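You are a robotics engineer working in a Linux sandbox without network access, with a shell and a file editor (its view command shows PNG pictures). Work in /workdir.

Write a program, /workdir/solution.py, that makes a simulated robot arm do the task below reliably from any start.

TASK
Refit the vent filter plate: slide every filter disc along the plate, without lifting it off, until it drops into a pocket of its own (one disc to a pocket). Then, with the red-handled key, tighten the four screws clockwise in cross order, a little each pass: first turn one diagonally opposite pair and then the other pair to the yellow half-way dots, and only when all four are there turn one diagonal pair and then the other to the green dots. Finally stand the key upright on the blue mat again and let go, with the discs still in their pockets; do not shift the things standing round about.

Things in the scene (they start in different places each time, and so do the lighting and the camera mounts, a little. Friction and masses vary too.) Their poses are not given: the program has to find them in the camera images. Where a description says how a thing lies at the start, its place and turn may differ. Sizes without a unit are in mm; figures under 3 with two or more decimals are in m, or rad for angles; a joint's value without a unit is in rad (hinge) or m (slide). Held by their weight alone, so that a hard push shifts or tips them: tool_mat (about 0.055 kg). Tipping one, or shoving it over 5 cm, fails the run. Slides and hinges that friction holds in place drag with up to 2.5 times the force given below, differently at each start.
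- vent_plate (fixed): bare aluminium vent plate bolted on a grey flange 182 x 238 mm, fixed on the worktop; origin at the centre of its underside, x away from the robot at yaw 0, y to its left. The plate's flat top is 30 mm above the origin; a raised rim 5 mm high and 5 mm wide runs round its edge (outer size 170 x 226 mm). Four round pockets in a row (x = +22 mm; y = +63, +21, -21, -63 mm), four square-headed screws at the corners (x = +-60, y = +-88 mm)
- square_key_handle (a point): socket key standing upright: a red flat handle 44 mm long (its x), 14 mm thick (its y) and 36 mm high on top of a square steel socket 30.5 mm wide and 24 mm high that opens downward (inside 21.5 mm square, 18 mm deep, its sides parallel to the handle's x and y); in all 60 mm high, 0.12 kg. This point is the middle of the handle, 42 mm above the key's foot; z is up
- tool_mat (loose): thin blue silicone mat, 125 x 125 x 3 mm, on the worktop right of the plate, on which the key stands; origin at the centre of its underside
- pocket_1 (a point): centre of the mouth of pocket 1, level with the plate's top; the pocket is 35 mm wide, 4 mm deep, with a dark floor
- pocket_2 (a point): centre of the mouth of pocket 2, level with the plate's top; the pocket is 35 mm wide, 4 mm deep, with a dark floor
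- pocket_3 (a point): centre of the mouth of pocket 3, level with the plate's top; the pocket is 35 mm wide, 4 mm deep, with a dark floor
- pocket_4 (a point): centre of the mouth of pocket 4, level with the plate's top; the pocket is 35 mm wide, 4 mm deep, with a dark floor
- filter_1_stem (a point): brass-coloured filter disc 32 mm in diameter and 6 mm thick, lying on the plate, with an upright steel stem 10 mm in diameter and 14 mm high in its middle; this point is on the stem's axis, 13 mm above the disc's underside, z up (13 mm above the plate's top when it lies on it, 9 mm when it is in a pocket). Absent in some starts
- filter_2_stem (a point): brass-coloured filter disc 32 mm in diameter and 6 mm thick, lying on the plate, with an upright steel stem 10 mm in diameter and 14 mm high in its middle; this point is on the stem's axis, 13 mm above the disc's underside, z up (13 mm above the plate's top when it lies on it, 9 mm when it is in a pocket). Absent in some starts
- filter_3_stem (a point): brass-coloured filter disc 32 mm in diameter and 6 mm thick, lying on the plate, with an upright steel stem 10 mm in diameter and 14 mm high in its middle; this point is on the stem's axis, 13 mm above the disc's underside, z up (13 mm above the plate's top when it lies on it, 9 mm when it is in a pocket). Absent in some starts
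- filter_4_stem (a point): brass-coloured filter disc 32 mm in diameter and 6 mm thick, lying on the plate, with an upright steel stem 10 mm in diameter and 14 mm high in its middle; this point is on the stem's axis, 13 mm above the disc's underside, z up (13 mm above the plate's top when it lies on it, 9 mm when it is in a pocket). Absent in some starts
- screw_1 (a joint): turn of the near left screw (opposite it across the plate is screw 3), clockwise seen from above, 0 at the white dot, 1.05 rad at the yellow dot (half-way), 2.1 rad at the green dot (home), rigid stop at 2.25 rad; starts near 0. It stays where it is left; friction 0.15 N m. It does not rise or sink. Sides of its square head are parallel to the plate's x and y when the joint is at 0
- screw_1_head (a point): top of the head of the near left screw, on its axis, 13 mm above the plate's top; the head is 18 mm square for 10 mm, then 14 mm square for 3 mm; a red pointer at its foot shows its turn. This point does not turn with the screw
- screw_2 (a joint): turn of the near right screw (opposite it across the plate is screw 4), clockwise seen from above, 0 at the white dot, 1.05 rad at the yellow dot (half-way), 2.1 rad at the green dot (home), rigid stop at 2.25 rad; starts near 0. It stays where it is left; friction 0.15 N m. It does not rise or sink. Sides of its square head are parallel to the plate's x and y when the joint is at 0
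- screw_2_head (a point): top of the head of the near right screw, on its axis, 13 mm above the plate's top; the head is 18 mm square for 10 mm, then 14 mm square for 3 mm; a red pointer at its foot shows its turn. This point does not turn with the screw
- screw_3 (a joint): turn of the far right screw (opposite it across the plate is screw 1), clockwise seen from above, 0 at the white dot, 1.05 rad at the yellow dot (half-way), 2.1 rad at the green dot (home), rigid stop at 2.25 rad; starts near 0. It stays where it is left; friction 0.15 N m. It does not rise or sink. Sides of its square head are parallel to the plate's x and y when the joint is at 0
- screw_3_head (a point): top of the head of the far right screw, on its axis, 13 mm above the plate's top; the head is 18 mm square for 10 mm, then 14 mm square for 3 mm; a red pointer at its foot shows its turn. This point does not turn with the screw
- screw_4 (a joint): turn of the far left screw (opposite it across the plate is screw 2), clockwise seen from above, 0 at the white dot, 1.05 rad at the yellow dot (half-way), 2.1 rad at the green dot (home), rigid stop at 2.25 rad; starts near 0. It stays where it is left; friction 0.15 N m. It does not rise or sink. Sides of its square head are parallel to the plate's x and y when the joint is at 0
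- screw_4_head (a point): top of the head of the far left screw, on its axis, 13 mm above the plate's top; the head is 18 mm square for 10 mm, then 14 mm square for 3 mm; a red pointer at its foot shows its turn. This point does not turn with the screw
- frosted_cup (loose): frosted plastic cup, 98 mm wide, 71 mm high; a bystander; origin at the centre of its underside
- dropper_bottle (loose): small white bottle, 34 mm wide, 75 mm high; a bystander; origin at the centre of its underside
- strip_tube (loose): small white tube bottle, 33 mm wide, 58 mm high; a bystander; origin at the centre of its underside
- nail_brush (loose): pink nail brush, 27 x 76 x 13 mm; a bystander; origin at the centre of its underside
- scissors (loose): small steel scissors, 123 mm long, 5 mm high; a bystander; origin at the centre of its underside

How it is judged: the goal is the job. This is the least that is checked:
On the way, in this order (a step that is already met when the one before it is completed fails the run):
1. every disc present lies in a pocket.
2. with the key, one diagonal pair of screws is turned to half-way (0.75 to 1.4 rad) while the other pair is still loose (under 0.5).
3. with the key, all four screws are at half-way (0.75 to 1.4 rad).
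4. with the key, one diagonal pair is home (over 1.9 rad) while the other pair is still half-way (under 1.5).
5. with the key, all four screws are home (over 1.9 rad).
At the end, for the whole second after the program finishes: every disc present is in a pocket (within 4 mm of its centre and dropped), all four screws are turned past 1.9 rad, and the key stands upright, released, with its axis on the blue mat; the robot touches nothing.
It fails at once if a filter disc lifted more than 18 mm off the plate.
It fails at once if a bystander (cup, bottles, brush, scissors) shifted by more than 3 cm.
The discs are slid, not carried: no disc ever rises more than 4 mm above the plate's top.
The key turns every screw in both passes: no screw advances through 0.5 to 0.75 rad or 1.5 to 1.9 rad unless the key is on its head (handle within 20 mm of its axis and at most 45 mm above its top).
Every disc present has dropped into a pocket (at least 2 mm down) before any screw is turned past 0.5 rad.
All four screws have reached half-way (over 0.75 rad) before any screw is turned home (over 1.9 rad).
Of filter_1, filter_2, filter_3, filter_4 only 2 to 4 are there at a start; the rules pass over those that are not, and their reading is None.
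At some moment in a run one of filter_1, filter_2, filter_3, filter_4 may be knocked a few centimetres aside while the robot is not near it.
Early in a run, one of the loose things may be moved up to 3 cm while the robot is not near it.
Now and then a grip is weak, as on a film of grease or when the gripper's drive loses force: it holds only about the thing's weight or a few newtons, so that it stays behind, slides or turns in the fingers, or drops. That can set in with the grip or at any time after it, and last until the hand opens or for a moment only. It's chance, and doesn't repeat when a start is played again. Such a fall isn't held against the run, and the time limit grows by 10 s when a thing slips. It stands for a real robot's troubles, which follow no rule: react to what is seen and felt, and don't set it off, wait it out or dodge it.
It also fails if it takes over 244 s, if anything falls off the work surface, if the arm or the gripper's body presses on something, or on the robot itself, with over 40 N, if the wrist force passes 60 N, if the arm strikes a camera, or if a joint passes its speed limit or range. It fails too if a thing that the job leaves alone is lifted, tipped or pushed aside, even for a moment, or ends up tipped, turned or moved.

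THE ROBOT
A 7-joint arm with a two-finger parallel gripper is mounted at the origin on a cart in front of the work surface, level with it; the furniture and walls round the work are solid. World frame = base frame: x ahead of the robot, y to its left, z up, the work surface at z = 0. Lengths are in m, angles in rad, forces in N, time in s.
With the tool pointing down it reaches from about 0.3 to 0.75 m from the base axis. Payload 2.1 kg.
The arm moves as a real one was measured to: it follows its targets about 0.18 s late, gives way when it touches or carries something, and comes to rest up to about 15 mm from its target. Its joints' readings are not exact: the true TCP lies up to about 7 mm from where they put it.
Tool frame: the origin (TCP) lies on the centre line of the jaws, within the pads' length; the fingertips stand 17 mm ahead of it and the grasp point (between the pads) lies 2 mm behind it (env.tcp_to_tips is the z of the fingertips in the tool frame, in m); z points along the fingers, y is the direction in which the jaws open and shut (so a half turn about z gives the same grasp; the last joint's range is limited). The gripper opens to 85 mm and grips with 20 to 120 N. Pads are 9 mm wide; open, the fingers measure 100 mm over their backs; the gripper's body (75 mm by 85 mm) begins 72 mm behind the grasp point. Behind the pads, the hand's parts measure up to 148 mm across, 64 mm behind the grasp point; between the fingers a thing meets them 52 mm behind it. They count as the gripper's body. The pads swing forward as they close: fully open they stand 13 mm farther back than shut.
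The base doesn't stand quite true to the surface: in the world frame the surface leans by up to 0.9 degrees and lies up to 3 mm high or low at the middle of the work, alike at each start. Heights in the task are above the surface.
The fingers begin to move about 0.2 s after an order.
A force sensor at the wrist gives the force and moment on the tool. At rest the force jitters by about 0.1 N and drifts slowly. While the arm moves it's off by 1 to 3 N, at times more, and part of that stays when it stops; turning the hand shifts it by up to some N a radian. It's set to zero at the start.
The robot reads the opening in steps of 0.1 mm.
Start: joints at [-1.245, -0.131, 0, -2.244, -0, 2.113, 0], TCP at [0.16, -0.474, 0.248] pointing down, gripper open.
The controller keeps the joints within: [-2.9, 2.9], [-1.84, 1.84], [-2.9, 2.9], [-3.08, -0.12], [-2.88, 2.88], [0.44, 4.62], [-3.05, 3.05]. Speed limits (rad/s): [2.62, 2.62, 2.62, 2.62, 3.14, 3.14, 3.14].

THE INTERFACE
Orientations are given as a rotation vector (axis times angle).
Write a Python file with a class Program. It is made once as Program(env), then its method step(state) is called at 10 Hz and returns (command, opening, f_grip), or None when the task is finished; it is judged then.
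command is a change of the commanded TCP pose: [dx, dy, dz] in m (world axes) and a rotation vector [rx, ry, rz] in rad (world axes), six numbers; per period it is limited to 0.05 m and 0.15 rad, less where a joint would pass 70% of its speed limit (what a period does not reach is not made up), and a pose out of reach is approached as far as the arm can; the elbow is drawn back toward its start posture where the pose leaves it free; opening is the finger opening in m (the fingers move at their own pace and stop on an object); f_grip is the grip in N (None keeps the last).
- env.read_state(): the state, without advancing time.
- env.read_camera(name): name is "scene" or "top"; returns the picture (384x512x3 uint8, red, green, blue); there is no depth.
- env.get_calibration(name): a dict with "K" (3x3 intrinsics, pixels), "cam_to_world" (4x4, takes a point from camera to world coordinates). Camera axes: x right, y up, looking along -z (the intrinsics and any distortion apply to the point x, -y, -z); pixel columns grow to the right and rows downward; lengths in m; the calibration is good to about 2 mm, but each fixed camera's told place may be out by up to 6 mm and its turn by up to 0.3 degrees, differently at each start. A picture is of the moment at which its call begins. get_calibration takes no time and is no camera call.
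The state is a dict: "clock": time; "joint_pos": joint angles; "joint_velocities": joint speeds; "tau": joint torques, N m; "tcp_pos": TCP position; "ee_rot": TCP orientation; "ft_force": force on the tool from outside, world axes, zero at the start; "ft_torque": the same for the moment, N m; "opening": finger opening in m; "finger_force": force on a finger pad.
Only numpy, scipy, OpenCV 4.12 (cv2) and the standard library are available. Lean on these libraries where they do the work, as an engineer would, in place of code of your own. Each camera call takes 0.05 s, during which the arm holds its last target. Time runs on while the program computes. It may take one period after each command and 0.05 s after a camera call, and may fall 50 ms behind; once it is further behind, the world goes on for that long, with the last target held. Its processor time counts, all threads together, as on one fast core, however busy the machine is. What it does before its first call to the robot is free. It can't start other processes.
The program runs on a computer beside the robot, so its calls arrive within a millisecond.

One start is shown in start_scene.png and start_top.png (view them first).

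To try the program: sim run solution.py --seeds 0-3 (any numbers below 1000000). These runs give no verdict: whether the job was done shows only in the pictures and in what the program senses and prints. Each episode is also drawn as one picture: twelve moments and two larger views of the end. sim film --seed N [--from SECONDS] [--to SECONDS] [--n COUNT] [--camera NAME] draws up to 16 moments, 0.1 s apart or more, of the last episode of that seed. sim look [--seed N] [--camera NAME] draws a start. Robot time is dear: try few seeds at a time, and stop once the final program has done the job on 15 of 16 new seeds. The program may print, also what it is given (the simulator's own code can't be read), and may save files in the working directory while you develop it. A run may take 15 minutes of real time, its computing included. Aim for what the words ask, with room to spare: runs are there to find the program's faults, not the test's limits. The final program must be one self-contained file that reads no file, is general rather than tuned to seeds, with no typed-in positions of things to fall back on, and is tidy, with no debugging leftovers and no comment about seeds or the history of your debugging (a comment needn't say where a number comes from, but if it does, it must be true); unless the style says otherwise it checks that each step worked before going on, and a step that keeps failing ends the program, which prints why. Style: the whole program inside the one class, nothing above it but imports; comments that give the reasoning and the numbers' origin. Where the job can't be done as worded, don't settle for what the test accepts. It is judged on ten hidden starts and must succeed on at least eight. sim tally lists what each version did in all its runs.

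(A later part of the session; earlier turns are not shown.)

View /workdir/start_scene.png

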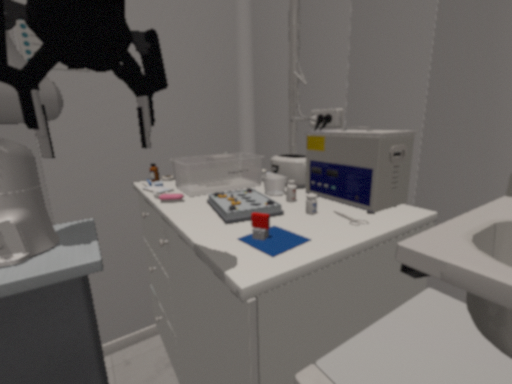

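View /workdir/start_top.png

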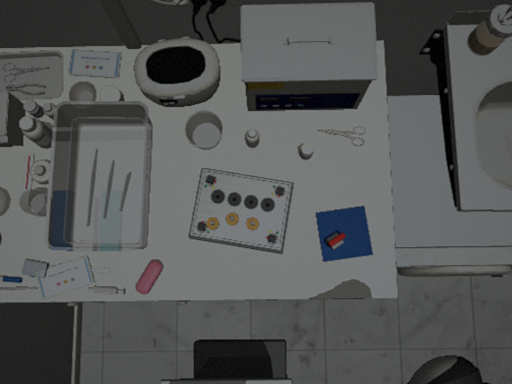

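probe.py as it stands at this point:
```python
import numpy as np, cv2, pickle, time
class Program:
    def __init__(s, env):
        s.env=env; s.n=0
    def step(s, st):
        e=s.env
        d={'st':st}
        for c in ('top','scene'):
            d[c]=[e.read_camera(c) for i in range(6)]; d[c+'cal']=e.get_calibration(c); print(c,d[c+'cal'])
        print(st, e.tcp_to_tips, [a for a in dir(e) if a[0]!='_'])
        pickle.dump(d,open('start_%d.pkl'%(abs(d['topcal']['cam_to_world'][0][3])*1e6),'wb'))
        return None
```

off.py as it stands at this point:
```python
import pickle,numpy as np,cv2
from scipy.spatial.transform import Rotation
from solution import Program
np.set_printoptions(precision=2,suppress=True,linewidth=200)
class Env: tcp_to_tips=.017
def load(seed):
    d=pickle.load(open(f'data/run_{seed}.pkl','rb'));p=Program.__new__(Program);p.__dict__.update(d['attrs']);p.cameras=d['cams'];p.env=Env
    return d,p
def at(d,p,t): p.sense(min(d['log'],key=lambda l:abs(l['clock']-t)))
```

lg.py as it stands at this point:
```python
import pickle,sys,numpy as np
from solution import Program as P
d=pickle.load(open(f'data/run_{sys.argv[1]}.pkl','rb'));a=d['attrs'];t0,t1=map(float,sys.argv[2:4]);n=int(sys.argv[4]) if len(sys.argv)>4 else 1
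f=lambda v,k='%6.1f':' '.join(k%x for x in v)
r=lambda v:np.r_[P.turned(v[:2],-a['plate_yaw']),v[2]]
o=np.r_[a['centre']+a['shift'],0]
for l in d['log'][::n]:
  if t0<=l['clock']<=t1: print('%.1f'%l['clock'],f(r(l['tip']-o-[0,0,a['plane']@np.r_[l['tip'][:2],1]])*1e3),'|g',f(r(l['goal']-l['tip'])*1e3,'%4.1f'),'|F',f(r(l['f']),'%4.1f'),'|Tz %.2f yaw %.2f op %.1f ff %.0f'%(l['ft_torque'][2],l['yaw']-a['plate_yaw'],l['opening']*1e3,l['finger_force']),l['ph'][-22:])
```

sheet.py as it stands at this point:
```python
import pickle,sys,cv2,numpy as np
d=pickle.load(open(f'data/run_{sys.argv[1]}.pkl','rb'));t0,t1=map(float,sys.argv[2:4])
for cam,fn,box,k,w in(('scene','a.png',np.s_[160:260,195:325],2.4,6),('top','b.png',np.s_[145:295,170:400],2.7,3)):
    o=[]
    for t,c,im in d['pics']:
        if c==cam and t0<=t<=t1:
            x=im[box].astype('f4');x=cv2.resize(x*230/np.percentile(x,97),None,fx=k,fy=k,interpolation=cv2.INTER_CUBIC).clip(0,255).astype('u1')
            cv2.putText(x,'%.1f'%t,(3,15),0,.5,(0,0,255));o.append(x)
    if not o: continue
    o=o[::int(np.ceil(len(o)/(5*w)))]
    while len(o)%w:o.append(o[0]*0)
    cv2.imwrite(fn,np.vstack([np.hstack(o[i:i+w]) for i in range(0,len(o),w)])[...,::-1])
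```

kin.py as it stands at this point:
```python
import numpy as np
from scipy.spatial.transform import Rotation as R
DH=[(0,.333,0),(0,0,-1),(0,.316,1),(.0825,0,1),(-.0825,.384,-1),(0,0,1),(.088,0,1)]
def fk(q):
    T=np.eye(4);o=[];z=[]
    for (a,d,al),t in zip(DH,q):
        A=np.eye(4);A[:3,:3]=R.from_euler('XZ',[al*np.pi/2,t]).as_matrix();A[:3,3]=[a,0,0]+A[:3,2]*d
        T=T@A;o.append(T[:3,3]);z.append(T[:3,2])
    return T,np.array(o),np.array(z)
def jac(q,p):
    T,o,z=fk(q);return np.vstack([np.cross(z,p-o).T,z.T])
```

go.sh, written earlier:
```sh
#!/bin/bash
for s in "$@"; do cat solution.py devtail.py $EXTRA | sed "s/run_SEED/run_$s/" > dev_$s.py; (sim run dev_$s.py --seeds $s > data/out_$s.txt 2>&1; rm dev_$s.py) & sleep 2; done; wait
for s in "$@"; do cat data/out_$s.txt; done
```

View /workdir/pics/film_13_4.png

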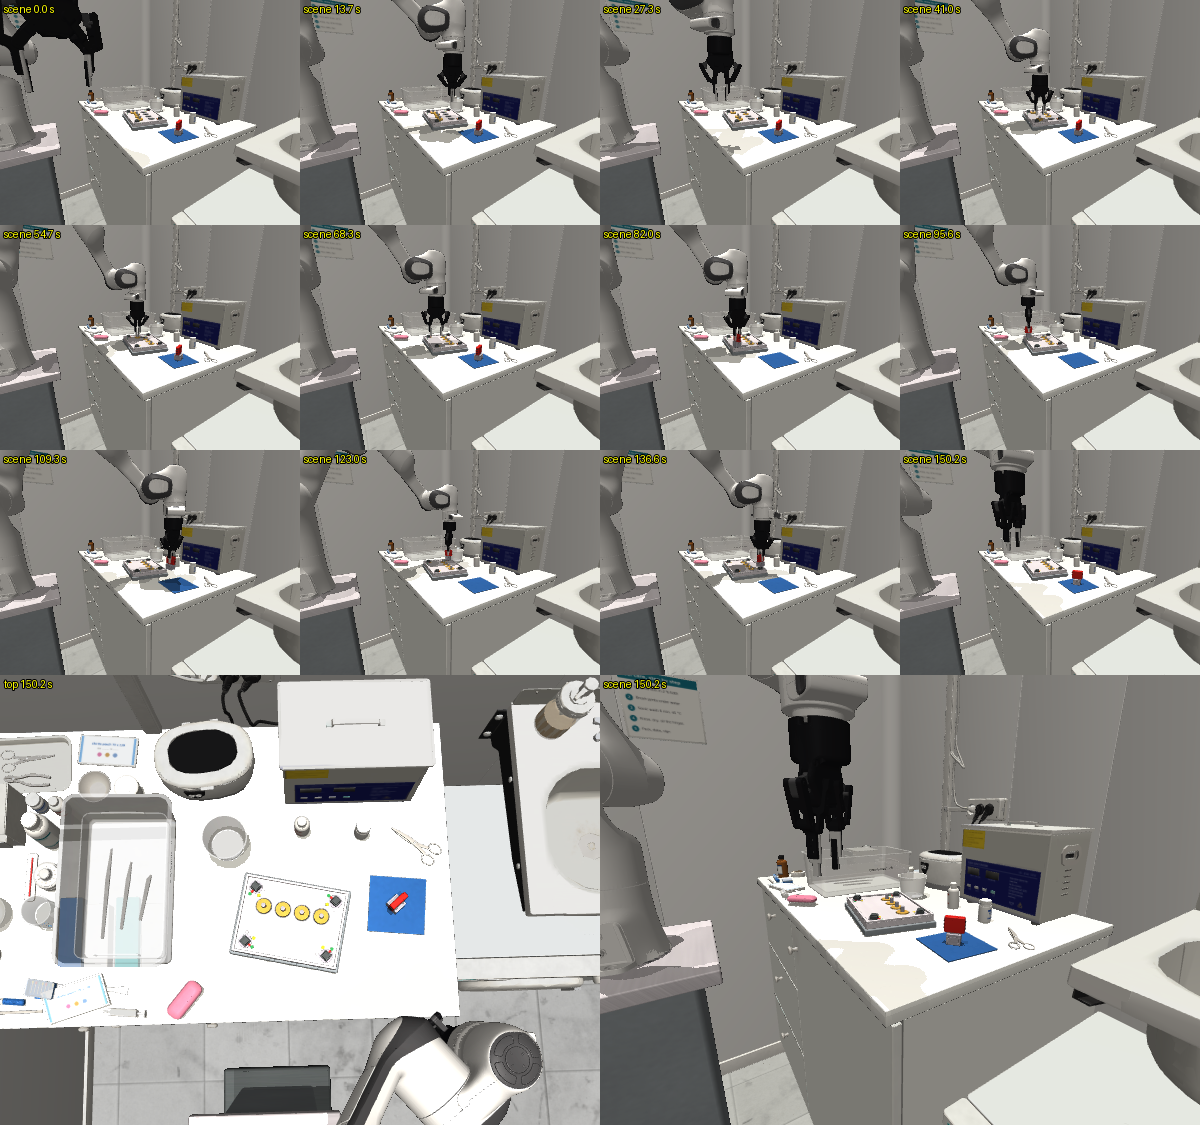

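```bash
cd /workdir; cat > ex2.py <<'E'
_Q=Program
class Program(_Q):
    # test wrapper: (phase, occurrence, steps into it, duration in steps or None = until the hand opens)
    FAULTS={'run_1':[('seat_key/carry',1,16,None),('tighten/turn_screw',1,8,None)],
            'run_3':[('seat_key/carry',2,10,None),('seat_key/carry/rise/move',2,0,None)]}
    weak=False;cnt=0;k=0;last='';faults=None;after=0
    def step(s,st):
        if s.faults is None: s.faults=list(s.FAULTS['run_SEED'])
        r=super().step(st)
        if r is None: return r
        ph=s.log[-1]['ph']
        if s.faults:
            f=s.faults[0]
            if ph.endswith(f[0]):
                if ph!=s.last: s.cnt+=1;s.k=0
                if s.cnt==f[1] and s.k==min(f[2],10): s.weak=True;s.left=f[3] or 1e9;s.faults.pop(0);s.cnt=0;s.say('INJECT %s'%(f,))
                s.k+=1
        elif ph.endswith('turn_screw/wait'): s.dump(); return None
        s.last=ph
        if s.weak:
            s.left-=1
            if s.opening>0 or s.left<0: s.weak=False
        return (r[0],.0145,20.) if s.weak else r
E
(sim run probe.py --seeds 100-123 >/dev/null; mv start_*.pkl data) &
EXTRA=ex2.py ./go.sh 1 3; wait
cat > v6.py <<'E'
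from off import *
import glob,time
o=[]
for f in sorted(glob.glob('data/start*.pkl')):
    d=pickle.load(open(f,'rb'));p=Program.__new__(Program);p.cameras={c:d[c+'cal'] for c in('top','scene')};p.scene_bias=None
    im=np.mean(d['top'][:2],0).astype('f4');p.find_plate(im);p.first_view=im;D=p.find_discs(im);m=p.find_mat(im);p.mat=m.mean(0)
    t=time.time();k,y,u=p.find_key(im,d['scene'][0].astype('f4'));t=time.time()-t
    print(p.centre,'%5.2f'%p.plate_yaw,len(D),p.mat,np.linalg.norm(m[:2]-m[1:3],axis=1)*1e3,np.array([p.read_screw(im,i) for i in range(4)]),u,'%.0f %.0f'%(p.scene_bias*1e3,cv2.pointPolygonTest(m,tuple(k[:2]),True)*1e3),'%.2f'%t)
    x=cv2.resize(im[145:295,170:400],None,fx=2,fy=2,interpolation=cv2.INTER_CUBIC).clip(0,255).astype('u1')
    px=lambda P:tuple(np.int_(np.round((p.project('top',P)-[170,145])*2+.5)).tolist())
    for q in D: cv2.circle(x,px(np.r_[p.seen_at(q),.035]),2,(255,0,255),-1)
    e=np.r_[p.turned([.04,0],y),0];cv2.line(x,px(k+[0,0,.018]-e),px(k+[0,0,.018]+e),(0,255,0));o.append(x)
cv2.imwrite('c.png',np.vstack([np.hstack(o[i:i+4]) for i in range(0,len(o)//4*4,4)])[...,::-1])
E
python3 v6.py
```

View /workdir/c.png

```text
seed 1: ran (61.3 s)
  peaks (forces smoothed over 0.04 s; joint_speed as a share of its limit): {'wrist_N': 8.55, 'joint_speed': 0.51}
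  printed:
      12.2 s  plate felt [ 6.9 -9. ] mm from where it is seen
      23.3 s  disc dropped into pocket 1
      35.0 s  disc dropped into pocket 2
      38.2 s  pointers: 0.13, 0.14, 0.14, 0.21
      53.1 s  INJECT ('seat_key/carry', 1, 16, None)
      58.2 s  INJECT ('tighten/turn_screw', 1, 8, None)
      59.7 s  screw 2 turned to 1.04 rad
seed 1 drawn, picture: /workdir/pics/film_16_1.png
1 run
seed 3: ran (143.01 s, 0.21 s of it while the program computed)
  peaks (forces smoothed over 0.04 s; joint_speed as a share of its limit): {'wrist_N': 7.06, 'joint_speed': 0.5}
  printed:
      11.1 s  plate felt [2.  1.9] mm from where it is seen
      22.2 s  disc dropped into pocket 4
      33.4 s  disc dropped into pocket 2
      36.8 s  pointers: 0.12, 0.14, 0.02, 0.13
      57.7 s  screw 2 turned to 1.04 rad
      59.9 s  INJECT ('seat_key/carry', 2, 10, None)
      67.4 s  setback: screw 4 gave no resistance
      72.2 s  the key has fallen over
      92.8 s  pointers: 0.12, 1.05, 0.02, 0.13
     106.7 s  screw 4 turned to 1.04 rad
     107.1 s  INJECT ('seat_key/carry/rise/move', 2, 0, None)
     107.9 s  setback: the key has slid down in the fingers
     112.7 s  the key is off the mat
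     127.5 s  pointers: 0.13, 1.05, 0.01, 1.07
     141.4 s  screw 1 turned to 1.05 rad
seed 3 drawn, picture: /workdir/pics/film_21_3.png
1 run
[ 0.49 -0.03]  0.04 4 [ 0.47 -0.3 ] [122.38 121.25] [0.14 0.   0.12 0.03] True 2 40 0.09
[0.56 0.04] -0.02 4 [ 0.51 -0.24] [121.95 120.87] [0.05 0.06 0.19 0.15] True 6 46 0.10
[ 0.52 -0.04] -0.23 2 [ 0.56 -0.29] [120.48 120.48] [ 0.09  0.13 -0.02  0.19] True 6 58 0.12
[ 0.52 -0.06] -0.18 3 [ 0.54 -0.31] [121.13 121.76] [0.08 0.02 0.11 0.1 ] True -1 52 0.11
[ 0.47 -0.06] -0.15 3 [ 0.55 -0.33] [120.19 121.31] [0.07 0.05 0.05 0.06] True -0 36 0.11
[ 0.57 -0.  ]  0.00 2 [ 0.41 -0.28] [122.13 122.33] [0.24 0.03 0.   0.1 ] True -1 33 0.13
[ 0.54 -0.04]  0.12 3 [ 0.44 -0.28] [122.19 122.19] [ 0.03 -0.02  0.07  0.15] True -2 38 0.12
[ 0.53 -0.05] -0.08 4 [ 0.58 -0.31] [122.42 122.42] [ 0.09  0.   -0.    0.23] True -1 37 0.11
[ 0.63 -0.08] -0.24 4 [ 0.55 -0.32] [122.69 122.26] [ 0.05 -0.04  0.05  0.03] True -1 32 0.09
[ 0.59 -0.05] -0.08 2 [ 0.56 -0.31] [120. 120.] [0.09 0.01 0.03 0.11] True 5 29 0.11
[0.57 0.03] -0.18 2 [ 0.56 -0.22] [123.04 122.61] [ 0.15  0.09 -0.03  0.16] True 2 35 0.11
[ 0.62 -0.11]  0.05 4 [ 0.54 -0.33] [122.6  121.85] [0.2  0.12 0.12 0.1 ] True 0 33 0.11
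[ 0.58 -0.07] -0.16 3 [ 0.58 -0.33] [122.26 122.07] [0.1  0.13 0.06 0.07] True 0 43 0.09
[ 0.54 -0.01]  0.16 3 [ 0.56 -0.32] [122.59 122.24] [0.06 0.12 0.04 0.02] True 3 50 0.09
[ 0.57 -0.13] -0.21 3 [ 0.46 -0.34] [121.97 121.97] [0.18 0.1  0.02 0.09] True -3 32 0.12
[ 0.58 -0.15]  0.10 2 [ 0.41 -0.35] [120. 120.] [0.16 0.02 0.02 0.16] True 9 34 0.12
[ 0.53 -0.12]  0.18 3 [ 0.55 -0.34] [122.33 122.74] [0.04 0.09 0.13 0.05] True -9 40 0.10
[ 0.62 -0.08] -0.00 2 [ 0.59 -0.31] [120. 120.] [0.14 0.05 0.1  0.13] True 4 52 0.08
[ 0.53 -0.02] -0.14 4 [ 0.6 -0.3] [122.05 122.42] [0.1  0.17 0.12 0.06] True -5 35 0.11
[ 0.49 -0.08]  0.08 3 [ 0.5  -0.35] [122.79 122.56] [ 0.14  0.04 -0.01  0.03] True 3 37 0.09
[ 0.5  -0.04]  0.22 2 [ 0.44 -0.28] [121.75 120.98] [0.13 0.14 0.14 0.21] True -3 56 0.11
[ 0.57 -0.06] -0.25 3 [ 0.44 -0.3 ] [122.57 122.57] [0.05 0.11 0.09 0.08] True 4 44 0.12
[ 0.55 -0.1 ]  0.04 2 [ 0.52 -0.35] [122.99 123.29] [0.13 0.14 0.02 0.13] True -0 42 0.06
[ 0.5 -0.1]  0.22 4 [ 0.59 -0.31] [120. 117.] [0.16 0.05 0.19 0.16] True -0 31 0.10
[ 0.48 -0.06] -0.10 4 [ 0.63 -0.28] [123. 120.] [ 0.21  0.02 -0.01  0.07] True -2 35 0.10
[ 0.57 -0.04]  0.08 2 [ 0.6  -0.34] [120.93 122.01] [ 0.14  0.02 -0.02 -0.03] True 2 37 0.10
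[ 0.6  -0.11] -0.07 2 [ 0.58 -0.33] [121.95 121.68] [0.   0.05 0.11 0.04] True -5 38 0.05
[ 0.52 -0.05]  0.05 2 [ 0.5  -0.33] [121.73 121.11] [0.18 0.11 0.08 0.19] True -1 37 0.06
```

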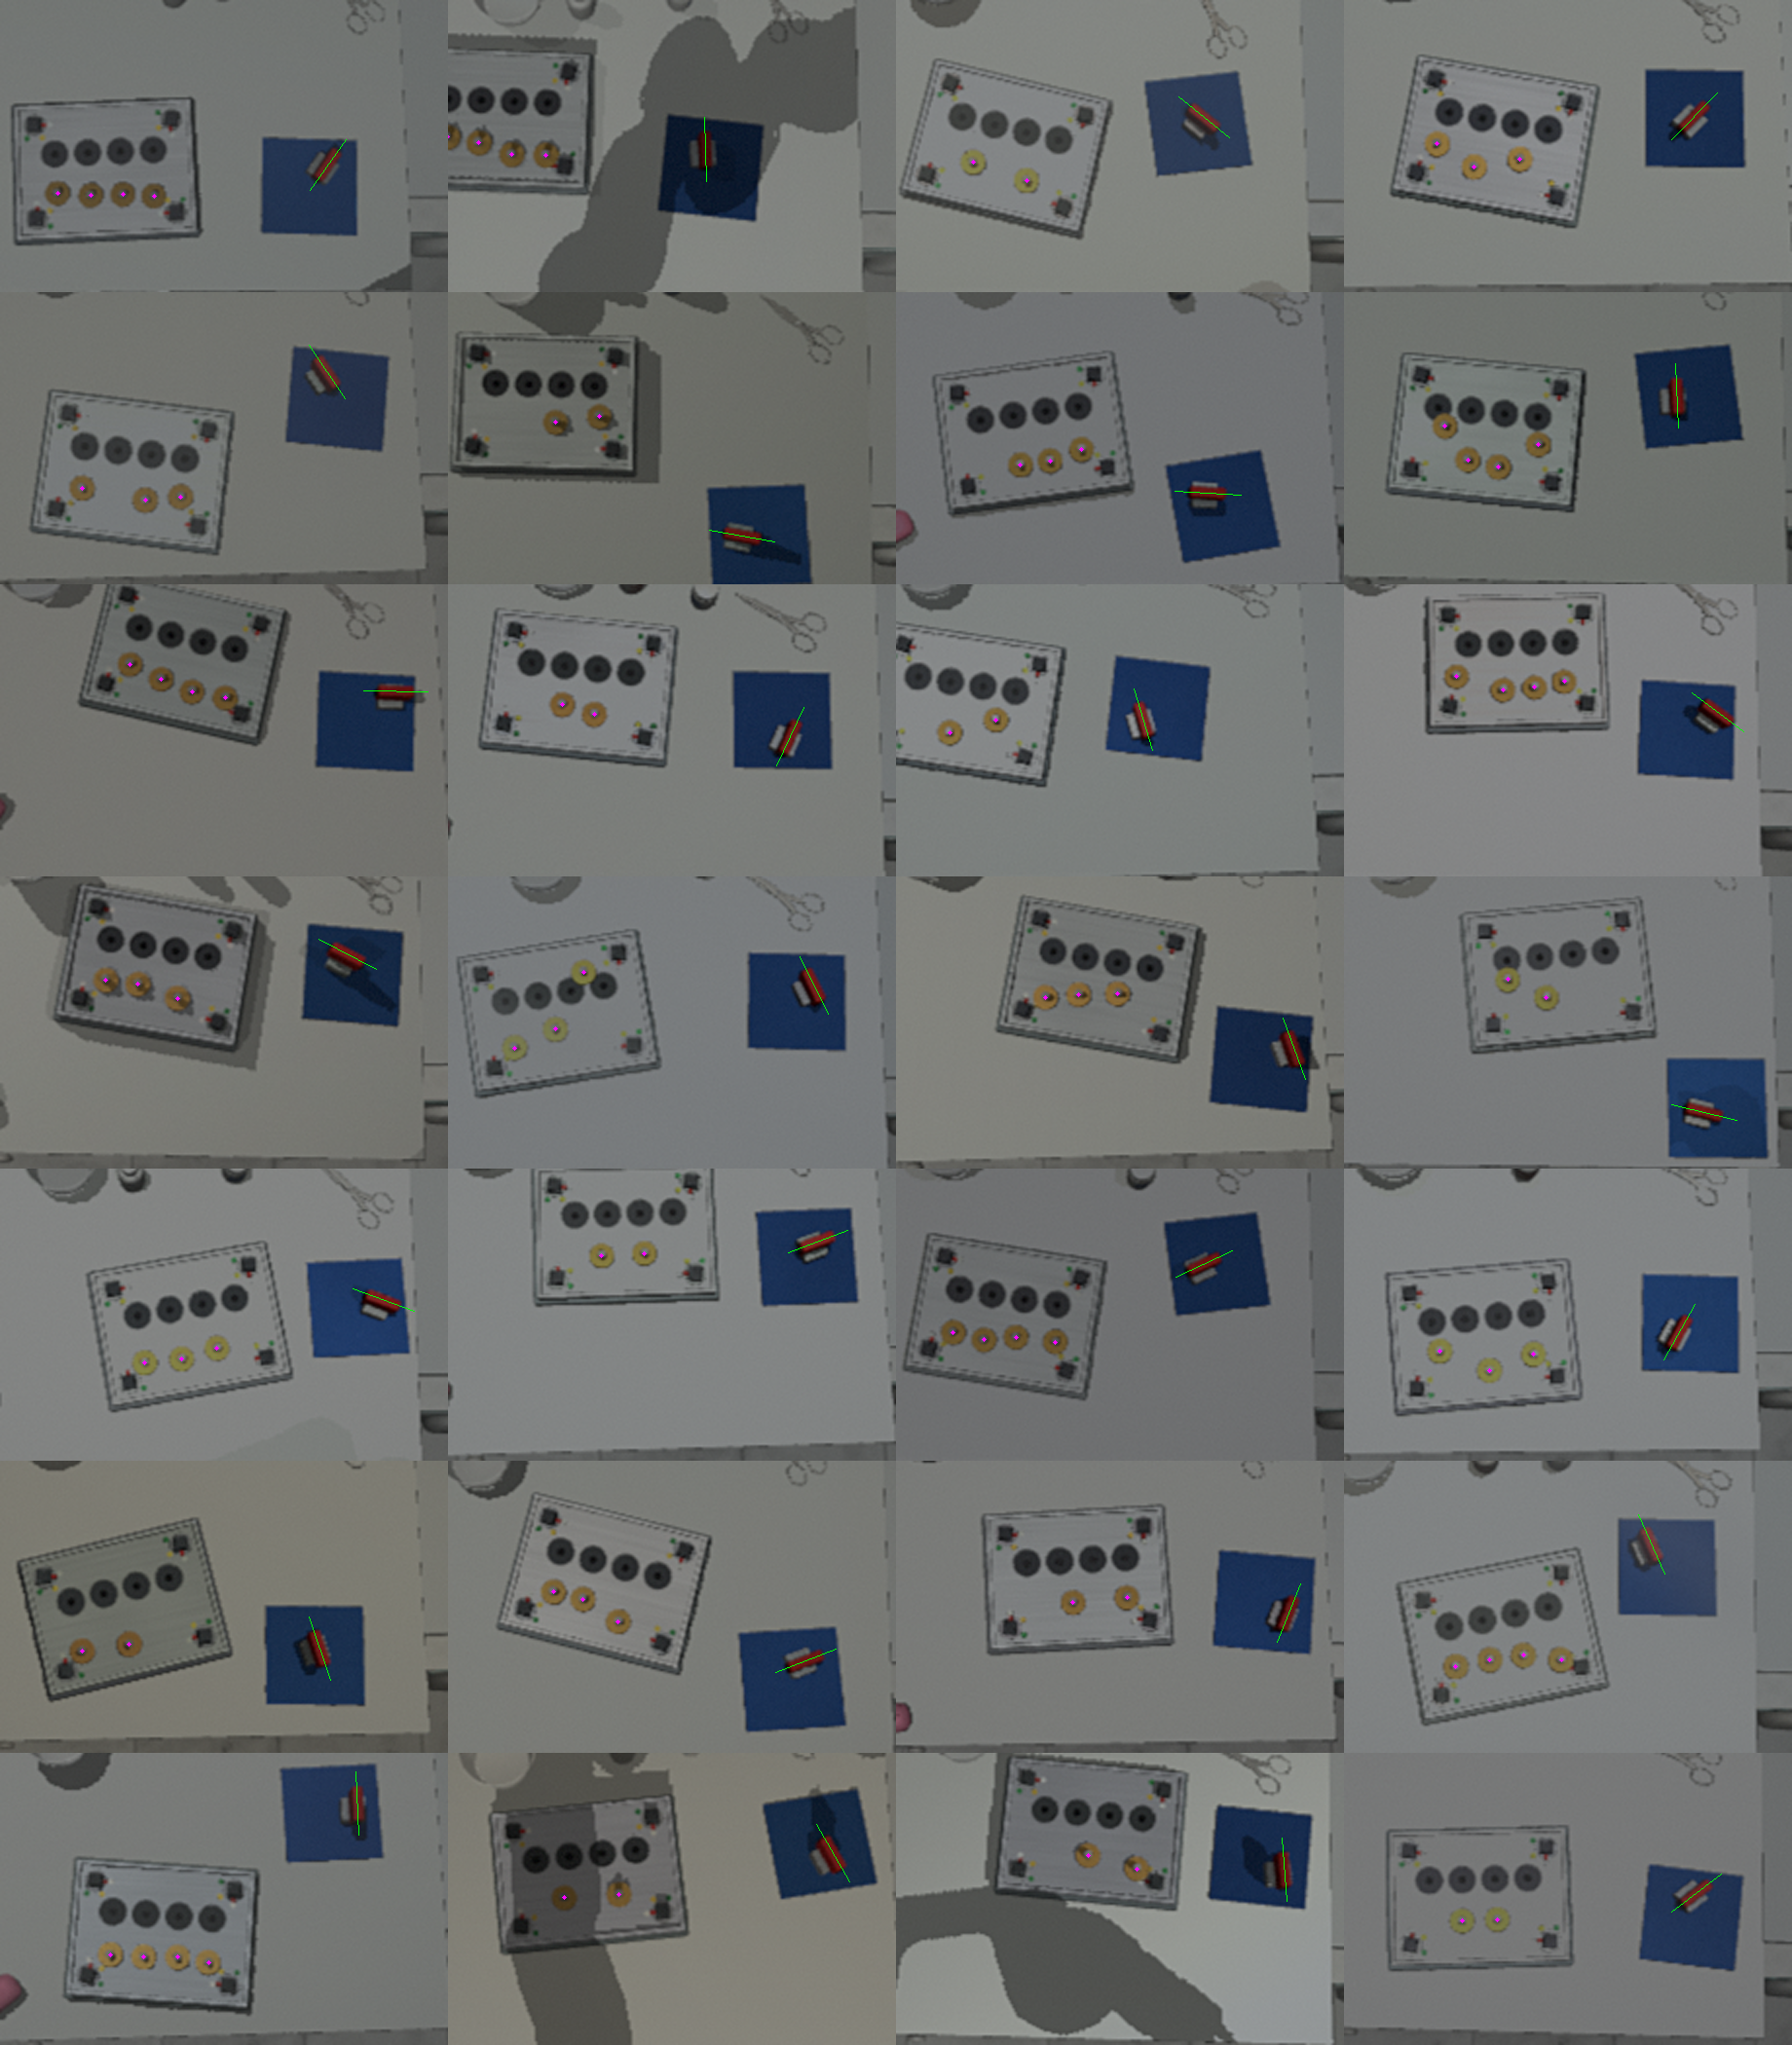

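```bash
cd /workdir; python3 lg.py 1 53 60 4; echo; python3 lg.py 3 59.8 69 3; python3 sheet.py 3 58 130
```

View /workdir/a.png

```bash
cd /workdir; f=$(sim film --seed 3 --from 74 --to 91 --n 12 | awk '{print $2}'); cp $f d.png
```

View /workdir/d.png

```text
53.1  -72.0 -125.4   52.7 |g  8.9 29.1  2.5 |F -0.4  0.2 -1.7 |Tz 0.04 yaw -0.07 op 10.7 ff 99 n_screw/seat_key/carry
53.5  -59.1  -88.0   54.2 |g -0.9 -0.0 -3.2 |F -0.3  0.2 -0.1 |Tz 0.02 yaw -0.13 op 14.5 ff 0 rn_screw/seat_key/move
53.9  -59.1  -87.5   50.8 |g -0.9 -0.5 -3.7 |F -0.4 -1.0  0.1 |Tz 0.02 yaw -0.14 op 14.5 ff 0 w/seat_key/settle/wait
54.3  -60.7  -87.5   46.8 |g  0.7 -0.5 -1.7 |F -0.0 -0.1  0.1 |Tz 0.03 yaw -0.14 op 14.5 ff 0 n_screw/seat_key/touch
54.7  -60.1  -87.6   43.5 |g  0.1 -0.4 -6.5 |F  0.1  0.0  0.2 |Tz 0.03 yaw -0.14 op 14.5 ff 0 n_screw/seat_key/touch
55.1  -59.9  -87.9   35.0 |g -0.1 -0.1 -6.0 |F -0.4  0.2  0.5 |Tz 0.02 yaw -0.14 op 14.5 ff 0 n_screw/seat_key/touch
55.5  -59.9  -88.0   27.0 |g -0.1  0.0 -6.0 |F  0.0  0.3  0.4 |Tz 0.03 yaw -0.14 op 14.5 ff 0 n_screw/seat_key/touch
55.9  -59.5  -88.5   24.5 |g -0.1  0.1  1.9 |F  0.2  0.2 -0.0 |Tz 0.03 yaw -0.14 op 14.5 ff 0 en/turn_screw/seat_key
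56.3  -59.8  -88.5   25.8 |g  0.2  0.1  3.5 |F -0.1  0.1 -0.3 |Tz 0.03 yaw -0.14 op 14.5 ff 0 en/turn_screw/seat_key
56.7  -60.1  -88.9   28.3 |g  0.5  0.5  3.8 |F  0.3  0.1 -0.5 |Tz 0.03 yaw -0.14 op 14.5 ff 0 en/turn_screw/seat_key
57.1  -60.2  -89.3   31.1 |g  0.7  0.9  3.7 |F -0.0  0.3 -0.3 |Tz 0.03 yaw -0.14 op 14.5 ff 0 en/turn_screw/seat_key
57.5  -60.5  -89.6   33.8 |g  0.0  0.2 -0.6 |F -0.0  0.3  0.3 |Tz 0.04 yaw -0.14 op 14.5 ff 0 nce/tighten/turn_screw
57.9  -61.1  -90.7   33.8 |g  0.7  1.3 -0.6 |F -0.0  1.7  1.5 |Tz 0.06 yaw -0.23 op 14.5 ff 1 nce/tighten/turn_screw
58.3  -61.9  -88.8   33.8 |g  1.5 -0.7 -0.6 |F -1.9  2.4  3.9 |Tz 0.23 yaw -0.52 op 14.5 ff 8 nce/tighten/turn_screw
58.7  -61.4  -88.2   33.9 |g  0.9 -1.2 -0.7 |F  0.0  0.4  2.3 |Tz 0.56 yaw -0.89 op 14.6 ff 21 nce/tighten/turn_screw
59.1  -61.4  -88.2   33.8 |g  0.9 -1.3 -0.6 |F -0.9  0.2  1.2 |Tz 0.28 yaw -1.23 op 14.6 ff 14 nce/tighten/turn_screw
59.5  -61.3  -88.1   33.8 |g  0.9 -1.3 -0.6 |F -0.4  0.4  1.6 |Tz 0.28 yaw -1.37 op 14.6 ff 14 nce/tighten/turn_screw
59.9  -61.2  -88.0   33.8 |g  0.8 -1.4 -0.6 |F -0.7  0.1  1.0 |Tz 0.15 yaw -1.37 op 14.6 ff 11 ighten/turn_screw/move

59.9   -5.7   -2.9   56.7 |g 31.5 40.0 -0.9 |F -1.0  1.4 -0.5 |Tz 0.01 yaw -0.69 op 10.7 ff 99 n_screw/seat_key/carry
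60.2   24.3   42.7   57.2 |g 26.1 30.4 -1.5 |F -1.7 -0.1  1.7 |Tz -0.03 yaw -0.43 op 14.5 ff 1 n_screw/seat_key/carry
60.5   48.0   75.8   59.0 |g 12.3 11.9 -3.7 |F -0.6 -0.4  3.2 |Tz 0.01 yaw -0.23 op 14.5 ff 1 n_screw/seat_key/carry
60.8   58.5   88.1   58.6 |g  1.8 -0.4 -10.2 |F -0.1  0.2  1.7 |Tz 0.00 yaw -0.15 op 14.5 ff 0 rn_screw/seat_key/move
61.1   59.3   88.1   51.2 |g  1.0 -0.4 -4.0 |F -0.4  0.0  1.6 |Tz 0.00 yaw -0.14 op 14.5 ff 0 w/seat_key/settle/wait
61.4   60.0   86.1   47.5 |g  0.3  1.5 -0.4 |F  0.2 -0.2  1.5 |Tz 0.01 yaw -0.13 op 14.5 ff 0 _screw/seat_key/settle
61.7   60.5   86.4   47.5 |g -0.2  1.3 -0.3 |F -0.0  0.0  1.5 |Tz -0.00 yaw -0.13 op 14.5 ff 0 _screw/seat_key/settle
62.0   60.5   86.6   47.3 |g -0.2  1.1 -0.2 |F  0.1  0.1  1.3 |Tz 0.01 yaw -0.13 op 14.5 ff 0 _screw/seat_key/settle
62.3   60.5   86.5   47.2 |g -0.2  1.2 -0.0 |F -0.1 -0.0  1.2 |Tz -0.00 yaw -0.13 op 14.5 ff 0 _screw/seat_key/settle
62.6   60.7   87.4   47.0 |g -0.4  0.2 -1.9 |F -0.1 -0.0  0.1 |Tz 0.00 yaw -0.13 op 14.5 ff 0 n_screw/seat_key/touch
62.9   60.8   87.4   45.4 |g -0.5  0.3 -6.2 |F  0.7  0.3  0.2 |Tz -0.00 yaw -0.13 op 14.5 ff 0 n_screw/seat_key/touch
63.2   60.4   86.7   38.6 |g -0.1  0.9 -5.5 |F  0.0  0.1  0.1 |Tz 0.00 yaw -0.13 op 14.5 ff 0 n_screw/seat_key/touch
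63.5   60.3   87.1   32.5 |g -0.0  0.6 -5.3 |F -0.2  0.2 -0.4 |Tz -0.00 yaw -0.13 op 14.5 ff 0 n_screw/seat_key/touch
63.8   61.3   87.0   28.2 |g -1.0  0.7 -7.1 |F  0.0  0.2  1.8 |Tz -0.00 yaw -0.13 op 14.5 ff 1 n_screw/seat_key/touch
64.1   62.8   86.9   27.2 |g -0.1 -0.1  1.4 |F -1.0 -0.5  4.7 |Tz 0.01 yaw -0.13 op 14.5 ff 2 en/turn_screw/seat_key
64.4   61.1   88.1   29.2 |g  1.6 -1.2  1.6 |F -0.4 -0.5  0.4 |Tz 0.01 yaw -0.13 op 14.5 ff 0 en/turn_screw/seat_key
64.7   61.6   88.0   30.0 |g  1.1 -1.2  2.8 |F -0.1  0.1 -0.4 |Tz -0.01 yaw -0.13 op 14.5 ff 0 en/turn_screw/seat_key
65.0   62.5   87.5   32.1 |g  0.3 -0.7  2.8 |F -0.2  0.2 -0.2 |Tz 0.00 yaw -0.13 op 14.5 ff 0 en/turn_screw/seat_key
65.3   62.9   87.9   33.6 |g -0.1 -0.2 -0.7 |F  0.0 -0.1 -0.0 |Tz -0.01 yaw -0.13 op 14.5 ff 0 nce/tighten/turn_screw
65.6   62.8   87.9   33.5 |g -0.1 -0.2 -0.6 |F  0.2  0.7 -0.3 |Tz 0.00 yaw -0.23 op 14.5 ff 0 nce/tighten/turn_screw
65.9   62.8   88.0   33.4 |g -0.1 -0.3 -0.5 |F  0.4 -0.2 -0.5 |Tz -0.00 yaw -0.44 op 14.5 ff 0 nce/tighten/turn_screw
66.2   62.9   88.1   33.6 |g -0.2 -0.4 -0.7 |F -0.9  0.5  0.1 |Tz -0.00 yaw -0.72 op 14.5 ff 0 nce/tighten/turn_screw
66.5   62.3   88.2   33.4 |g  0.5 -0.5 -0.5 |F  0.9  0.3 -0.4 |Tz 0.00 yaw -1.01 op 14.5 ff 0 nce/tighten/turn_screw
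66.8   62.3   88.2   33.7 |g  0.5 -0.5 -0.8 |F  0.8 -0.1 -0.4 |Tz 0.00 yaw -1.25 op 14.5 ff 0 nce/tighten/turn_screw
67.1   61.8   88.2   32.6 |g  0.9 -0.5  0.3 |F  0.3 -0.1 -0.3 |Tz -0.01 yaw -1.38 op 14.5 ff 0 nce/tighten/turn_screw
67.4   61.8   88.2   32.4 |g  0.0  0.0  0.0 |F  0.5 -0.2 -0.2 |Tz 0.00 yaw -1.40 op 14.5 ff 0 back_out/wait
67.7   61.8   88.5   32.4 |g  0.0  0.0 -3.0 |F  0.3 -0.0 -0.4 |Tz 0.00 yaw -1.41 op 14.5 ff 0 back_out/touch
68.0   61.1   91.4   29.5 |g  0.7 -3.0 -9.0 |F  0.6  0.2  0.4 |Tz 0.00 yaw -1.41 op 14.5 ff 0 back_out/touch
68.3   61.8   91.2   27.3 |g -0.7  0.1 -0.5 |F -0.4 -0.1  2.6 |Tz 0.00 yaw -1.41 op 14.5 ff 1 t/let_go/set_jaws/wait
68.6   61.8   92.0   27.2 |g -0.6 -0.7 -0.4 |F  0.5 -0.0 -0.3 |Tz -0.01 yaw -1.41 op 49.5 ff 0 ck_out/let_go/set_jaws
68.9   61.4   93.1   27.1 |g  0.4 -0.9 15.0 |F  0.4 -0.2 -0.4 |Tz 0.01 yaw -1.40 op 49.5 ff 0 e/clear_view/rise/move
```

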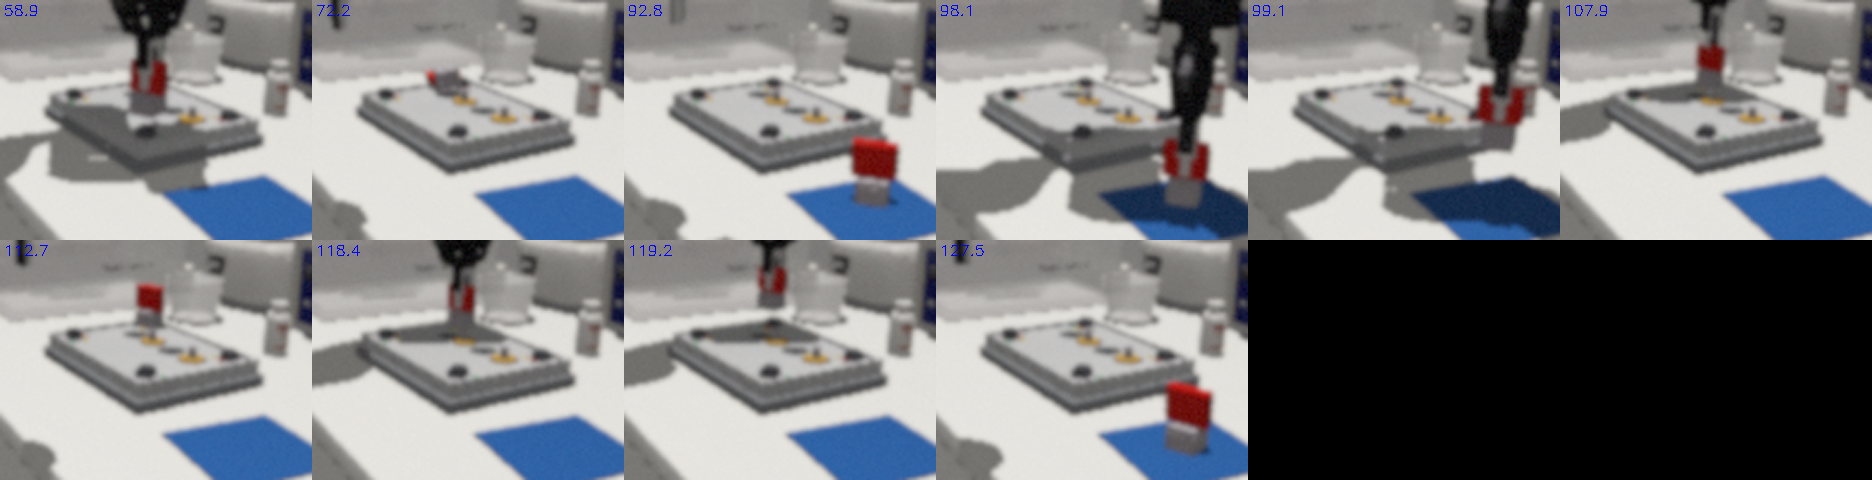

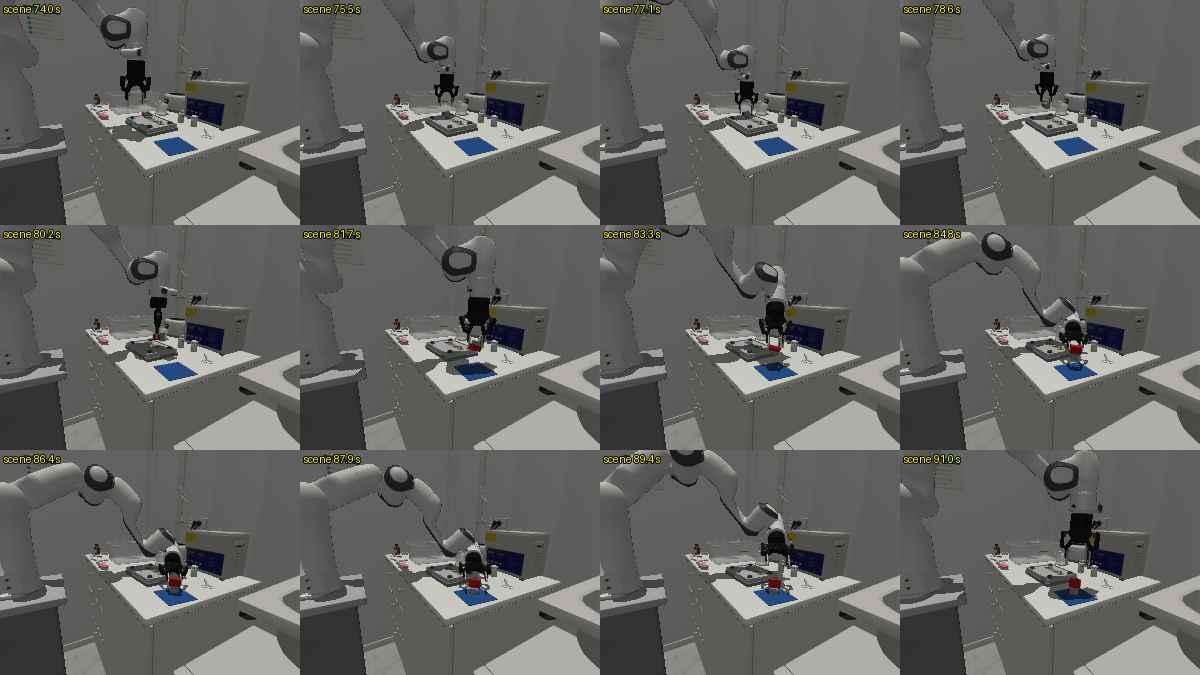

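```bash
cd /workdir; cat > v7.py <<'E'
from kin import *
from off import *
import glob
q0=np.array([-1.245,-.131,0,-2.244,0,2.113,0])
def go(q,p,r,n=3):
    for _ in range(n):
        T,_,_=fk(q);t=T[:3,3]+.2984*T[:3,2];J=jac(q,t);Ji=np.linalg.pinv(J)
        d=Ji@np.r_[p-t,(r*R.from_matrix(T[:3,:3]).inv()).as_rotvec()]+(np.eye(7)-Ji@J)@(np.eye(7)[2]*-q[2])*.03
        q=q+d/max(1,abs(d).max()/.2)
    return q
for ang in(105,125):
 for m in([.41,-.35],[.63,-.28],[.51,-.22]):
  for s in(1,-1):
    y=np.arctan2(m[1],m[0])-np.radians(ang)+(s<0)*np.pi
    q=go(q0,np.r_[m,.09],R.from_euler('xyz',[np.pi,0,y]),60);Q=[q]
    for t in np.linspace(0,1.31,29): q=go(q,np.r_[m,.09],R.from_euler('xyz',[np.pi,s*t,y]));Q.append(q)
    v=abs(np.diff(Q,axis=0)).max()*15
    q=go(q,np.r_[m,.045],R.from_euler('xyz',[np.pi,s*t,y]),20)
    print(ang,m,s,q,'q7max %.2f v %.2f'%(abs(np.array(Q)[:,6]).max(),v),fk(q)[1][5],fk(q)[1][6])
for f in sorted(glob.glob('data/start*.pkl')):
    d=pickle.load(open(f,'rb'));p=Program.__new__(Program);p.cameras={c:d[c+'cal'] for c in('top','scene')};p.scene_bias=None
    im=np.mean(d['top'],0).astype('f4');p.find_plate(im);p.first_view=im;m=p.find_mat(im);p.mat=m.mean(0);sc=np.mean(d['scene'],0).astype('f4')
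    k,y,u=p.find_key(im,sc);g=lambda c,i,P:i[tuple(np.int_(p.project(c,P).round())[::-1])].astype(int)
    r=cv2.blur(p.redness(im),(7,7))[230:310,110:230];a=np.unravel_index(r.argmax(),r.shape)
    print(g('top',im,k+[0,0,.018]),g('scene',sc,k),np.median(p.sample(im,p.grid(.05,.005)+p.mat,0),(0,1)).astype(int),im[230+a[0],110+a[1]].astype(int))
E
python3 v7.py
```

```text
105 [0.41, -0.35] 1 [-1.29  0.72  0.07 -2.01  1.2   1.74  0.42] q7max 1.86 v 1.15 [ 0.17 -0.47  0.2 ] [ 0.17 -0.51  0.12]
105 [0.41, -0.35] -1 [-1.28  0.72  0.06 -2.01  1.2   1.74 -2.72] q7max 2.67 v 1.15 [ 0.17 -0.47  0.2 ] [ 0.17 -0.51  0.12]
105 [0.63, -0.28] 1 [-1.01  1.02  0.25 -1.47  1.11  1.8   0.72] q7max 1.90 v 0.81 [ 0.41 -0.45  0.19] [ 0.45 -0.5   0.12]
105 [0.63, -0.28] -1 [-1.02  1.02  0.26 -1.47  1.1   1.81 -2.42] q7max 2.37 v 0.81 [ 0.41 -0.45  0.19] [ 0.45 -0.5   0.12]
105 [0.51, -0.22] 1 [-1.01  0.75  0.11 -1.96  1.19  1.76  0.45] q7max 1.89 v 1.13 [ 0.31 -0.41  0.2 ] [ 0.33 -0.45  0.12]
105 [0.51, -0.22] -1 [-1.    0.75  0.1  -1.96  1.19  1.75 -2.69] q7max 2.63 v 1.12 [ 0.31 -0.41  0.2 ] [ 0.33 -0.45  0.12]
125 [0.41, -0.35] 1 [-1.25  0.58  0.04 -2.3   1.59  1.87  0.27] q7max 2.21 v 1.54 [ 0.15 -0.39  0.2 ] [ 0.13 -0.42  0.12]
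125 [0.41, -0.35] -1 [-1.24  0.57  0.03 -2.3   1.59  1.86 -2.87] q7max 2.80 v 1.53 [ 0.15 -0.39  0.2 ] [ 0.13 -0.42  0.12]
125 [0.63, -0.28] 1 [-1.08  0.83  0.33 -1.86  1.49  2.09  0.51] q7max 2.24 v 1.20 [ 0.38 -0.38  0.2 ] [ 0.38 -0.43  0.12]
125 [0.63, -0.28] -1 [-1.1   0.83  0.35 -1.86  1.47  2.11 -2.63] q7max 2.57 v 1.21 [ 0.38 -0.38  0.2 ] [ 0.38 -0.43  0.12]
125 [0.51, -0.22] 1 [-0.99  0.6   0.09 -2.26  1.58  1.9   0.29] q7max 2.24 v 1.53 [ 0.27 -0.34  0.2 ] [ 0.26 -0.37  0.12]
125 [0.51, -0.22] -1 [-0.97  0.6   0.07 -2.26  1.59  1.89 -2.85] q7max 2.78 v 1.51 [ 0.27 -0.34  0.2 ] [ 0.26 -0.37  0.12]
[101  35  35] [98 11  9] [34 50 78] [116  75  87]
[65 11 11] [91  5  4] [11 24 43] [120  75  87]
[122  48  47] [68 29 28] [45 59 86] [124  82  91]
[115  31  28] [94 12  9] [24 44 77] [128  81  93]
[108  41  39] [87 11 10] [37 49 73] [112  69  79]
[102  24  22] [102  42  39] [19 39 66] [112  69  78]
[106  25  23] [87  8  6] [21 42 75] [107  70  83]
[105  24  21] [91  6  4] [18 37 66] [111  70  81]
[103  23  22] [93 10  7] [21 42 73] [112  67  79]
[114  31  30] [100  52  50] [22 42 76] [119  73  86]
[129  47  44] [91  9  5] [25 48 87] [127  79  95]
[118  28  25] [80 36 35] [27 49 88] [127  77  91]
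[120  28  25] [99 11  7] [21 40 67] [126  77  89]
[115  31  27] [90 50 51] [24 45 81] [116  79  94]
[103  23  21] [86 10  6] [20 38 68] [134  83  95]
[112  31  27] [80  9  4] [27 51 87] [116  79  92]
[126  33  30] [77 24 22] [ 31  57 100] [126  83  99]
[126  40  37] [100  39  39] [25 47 82] [125  82  95]
[106  23  21] [111  43  43] [19 38 68] [106  65  77]
[125  40  37] [93 12  7] [ 31  58 101] [124  82  97]
[114  26  24] [102  14  11] [25 46 77] [118  70  79]
[107  24  22] [104  52  51] [26 47 82] [119  74  86]
[108  28  26] [87 11  9] [26 48 86] [127  78  92]
[120  60  61] [97 11 10] [54 66 96] [121  81  92]
[105  39  39] [86 12 10] [35 52 84] [123  79  91]
[109  25  23] [88 10  6] [22 42 68] [125  74  83]
[101  21  19] [114  40  41] [22 42 76] [75 45 54]
[113  37  36] [95 10  7] [33 51 84] [113  74  87]
```

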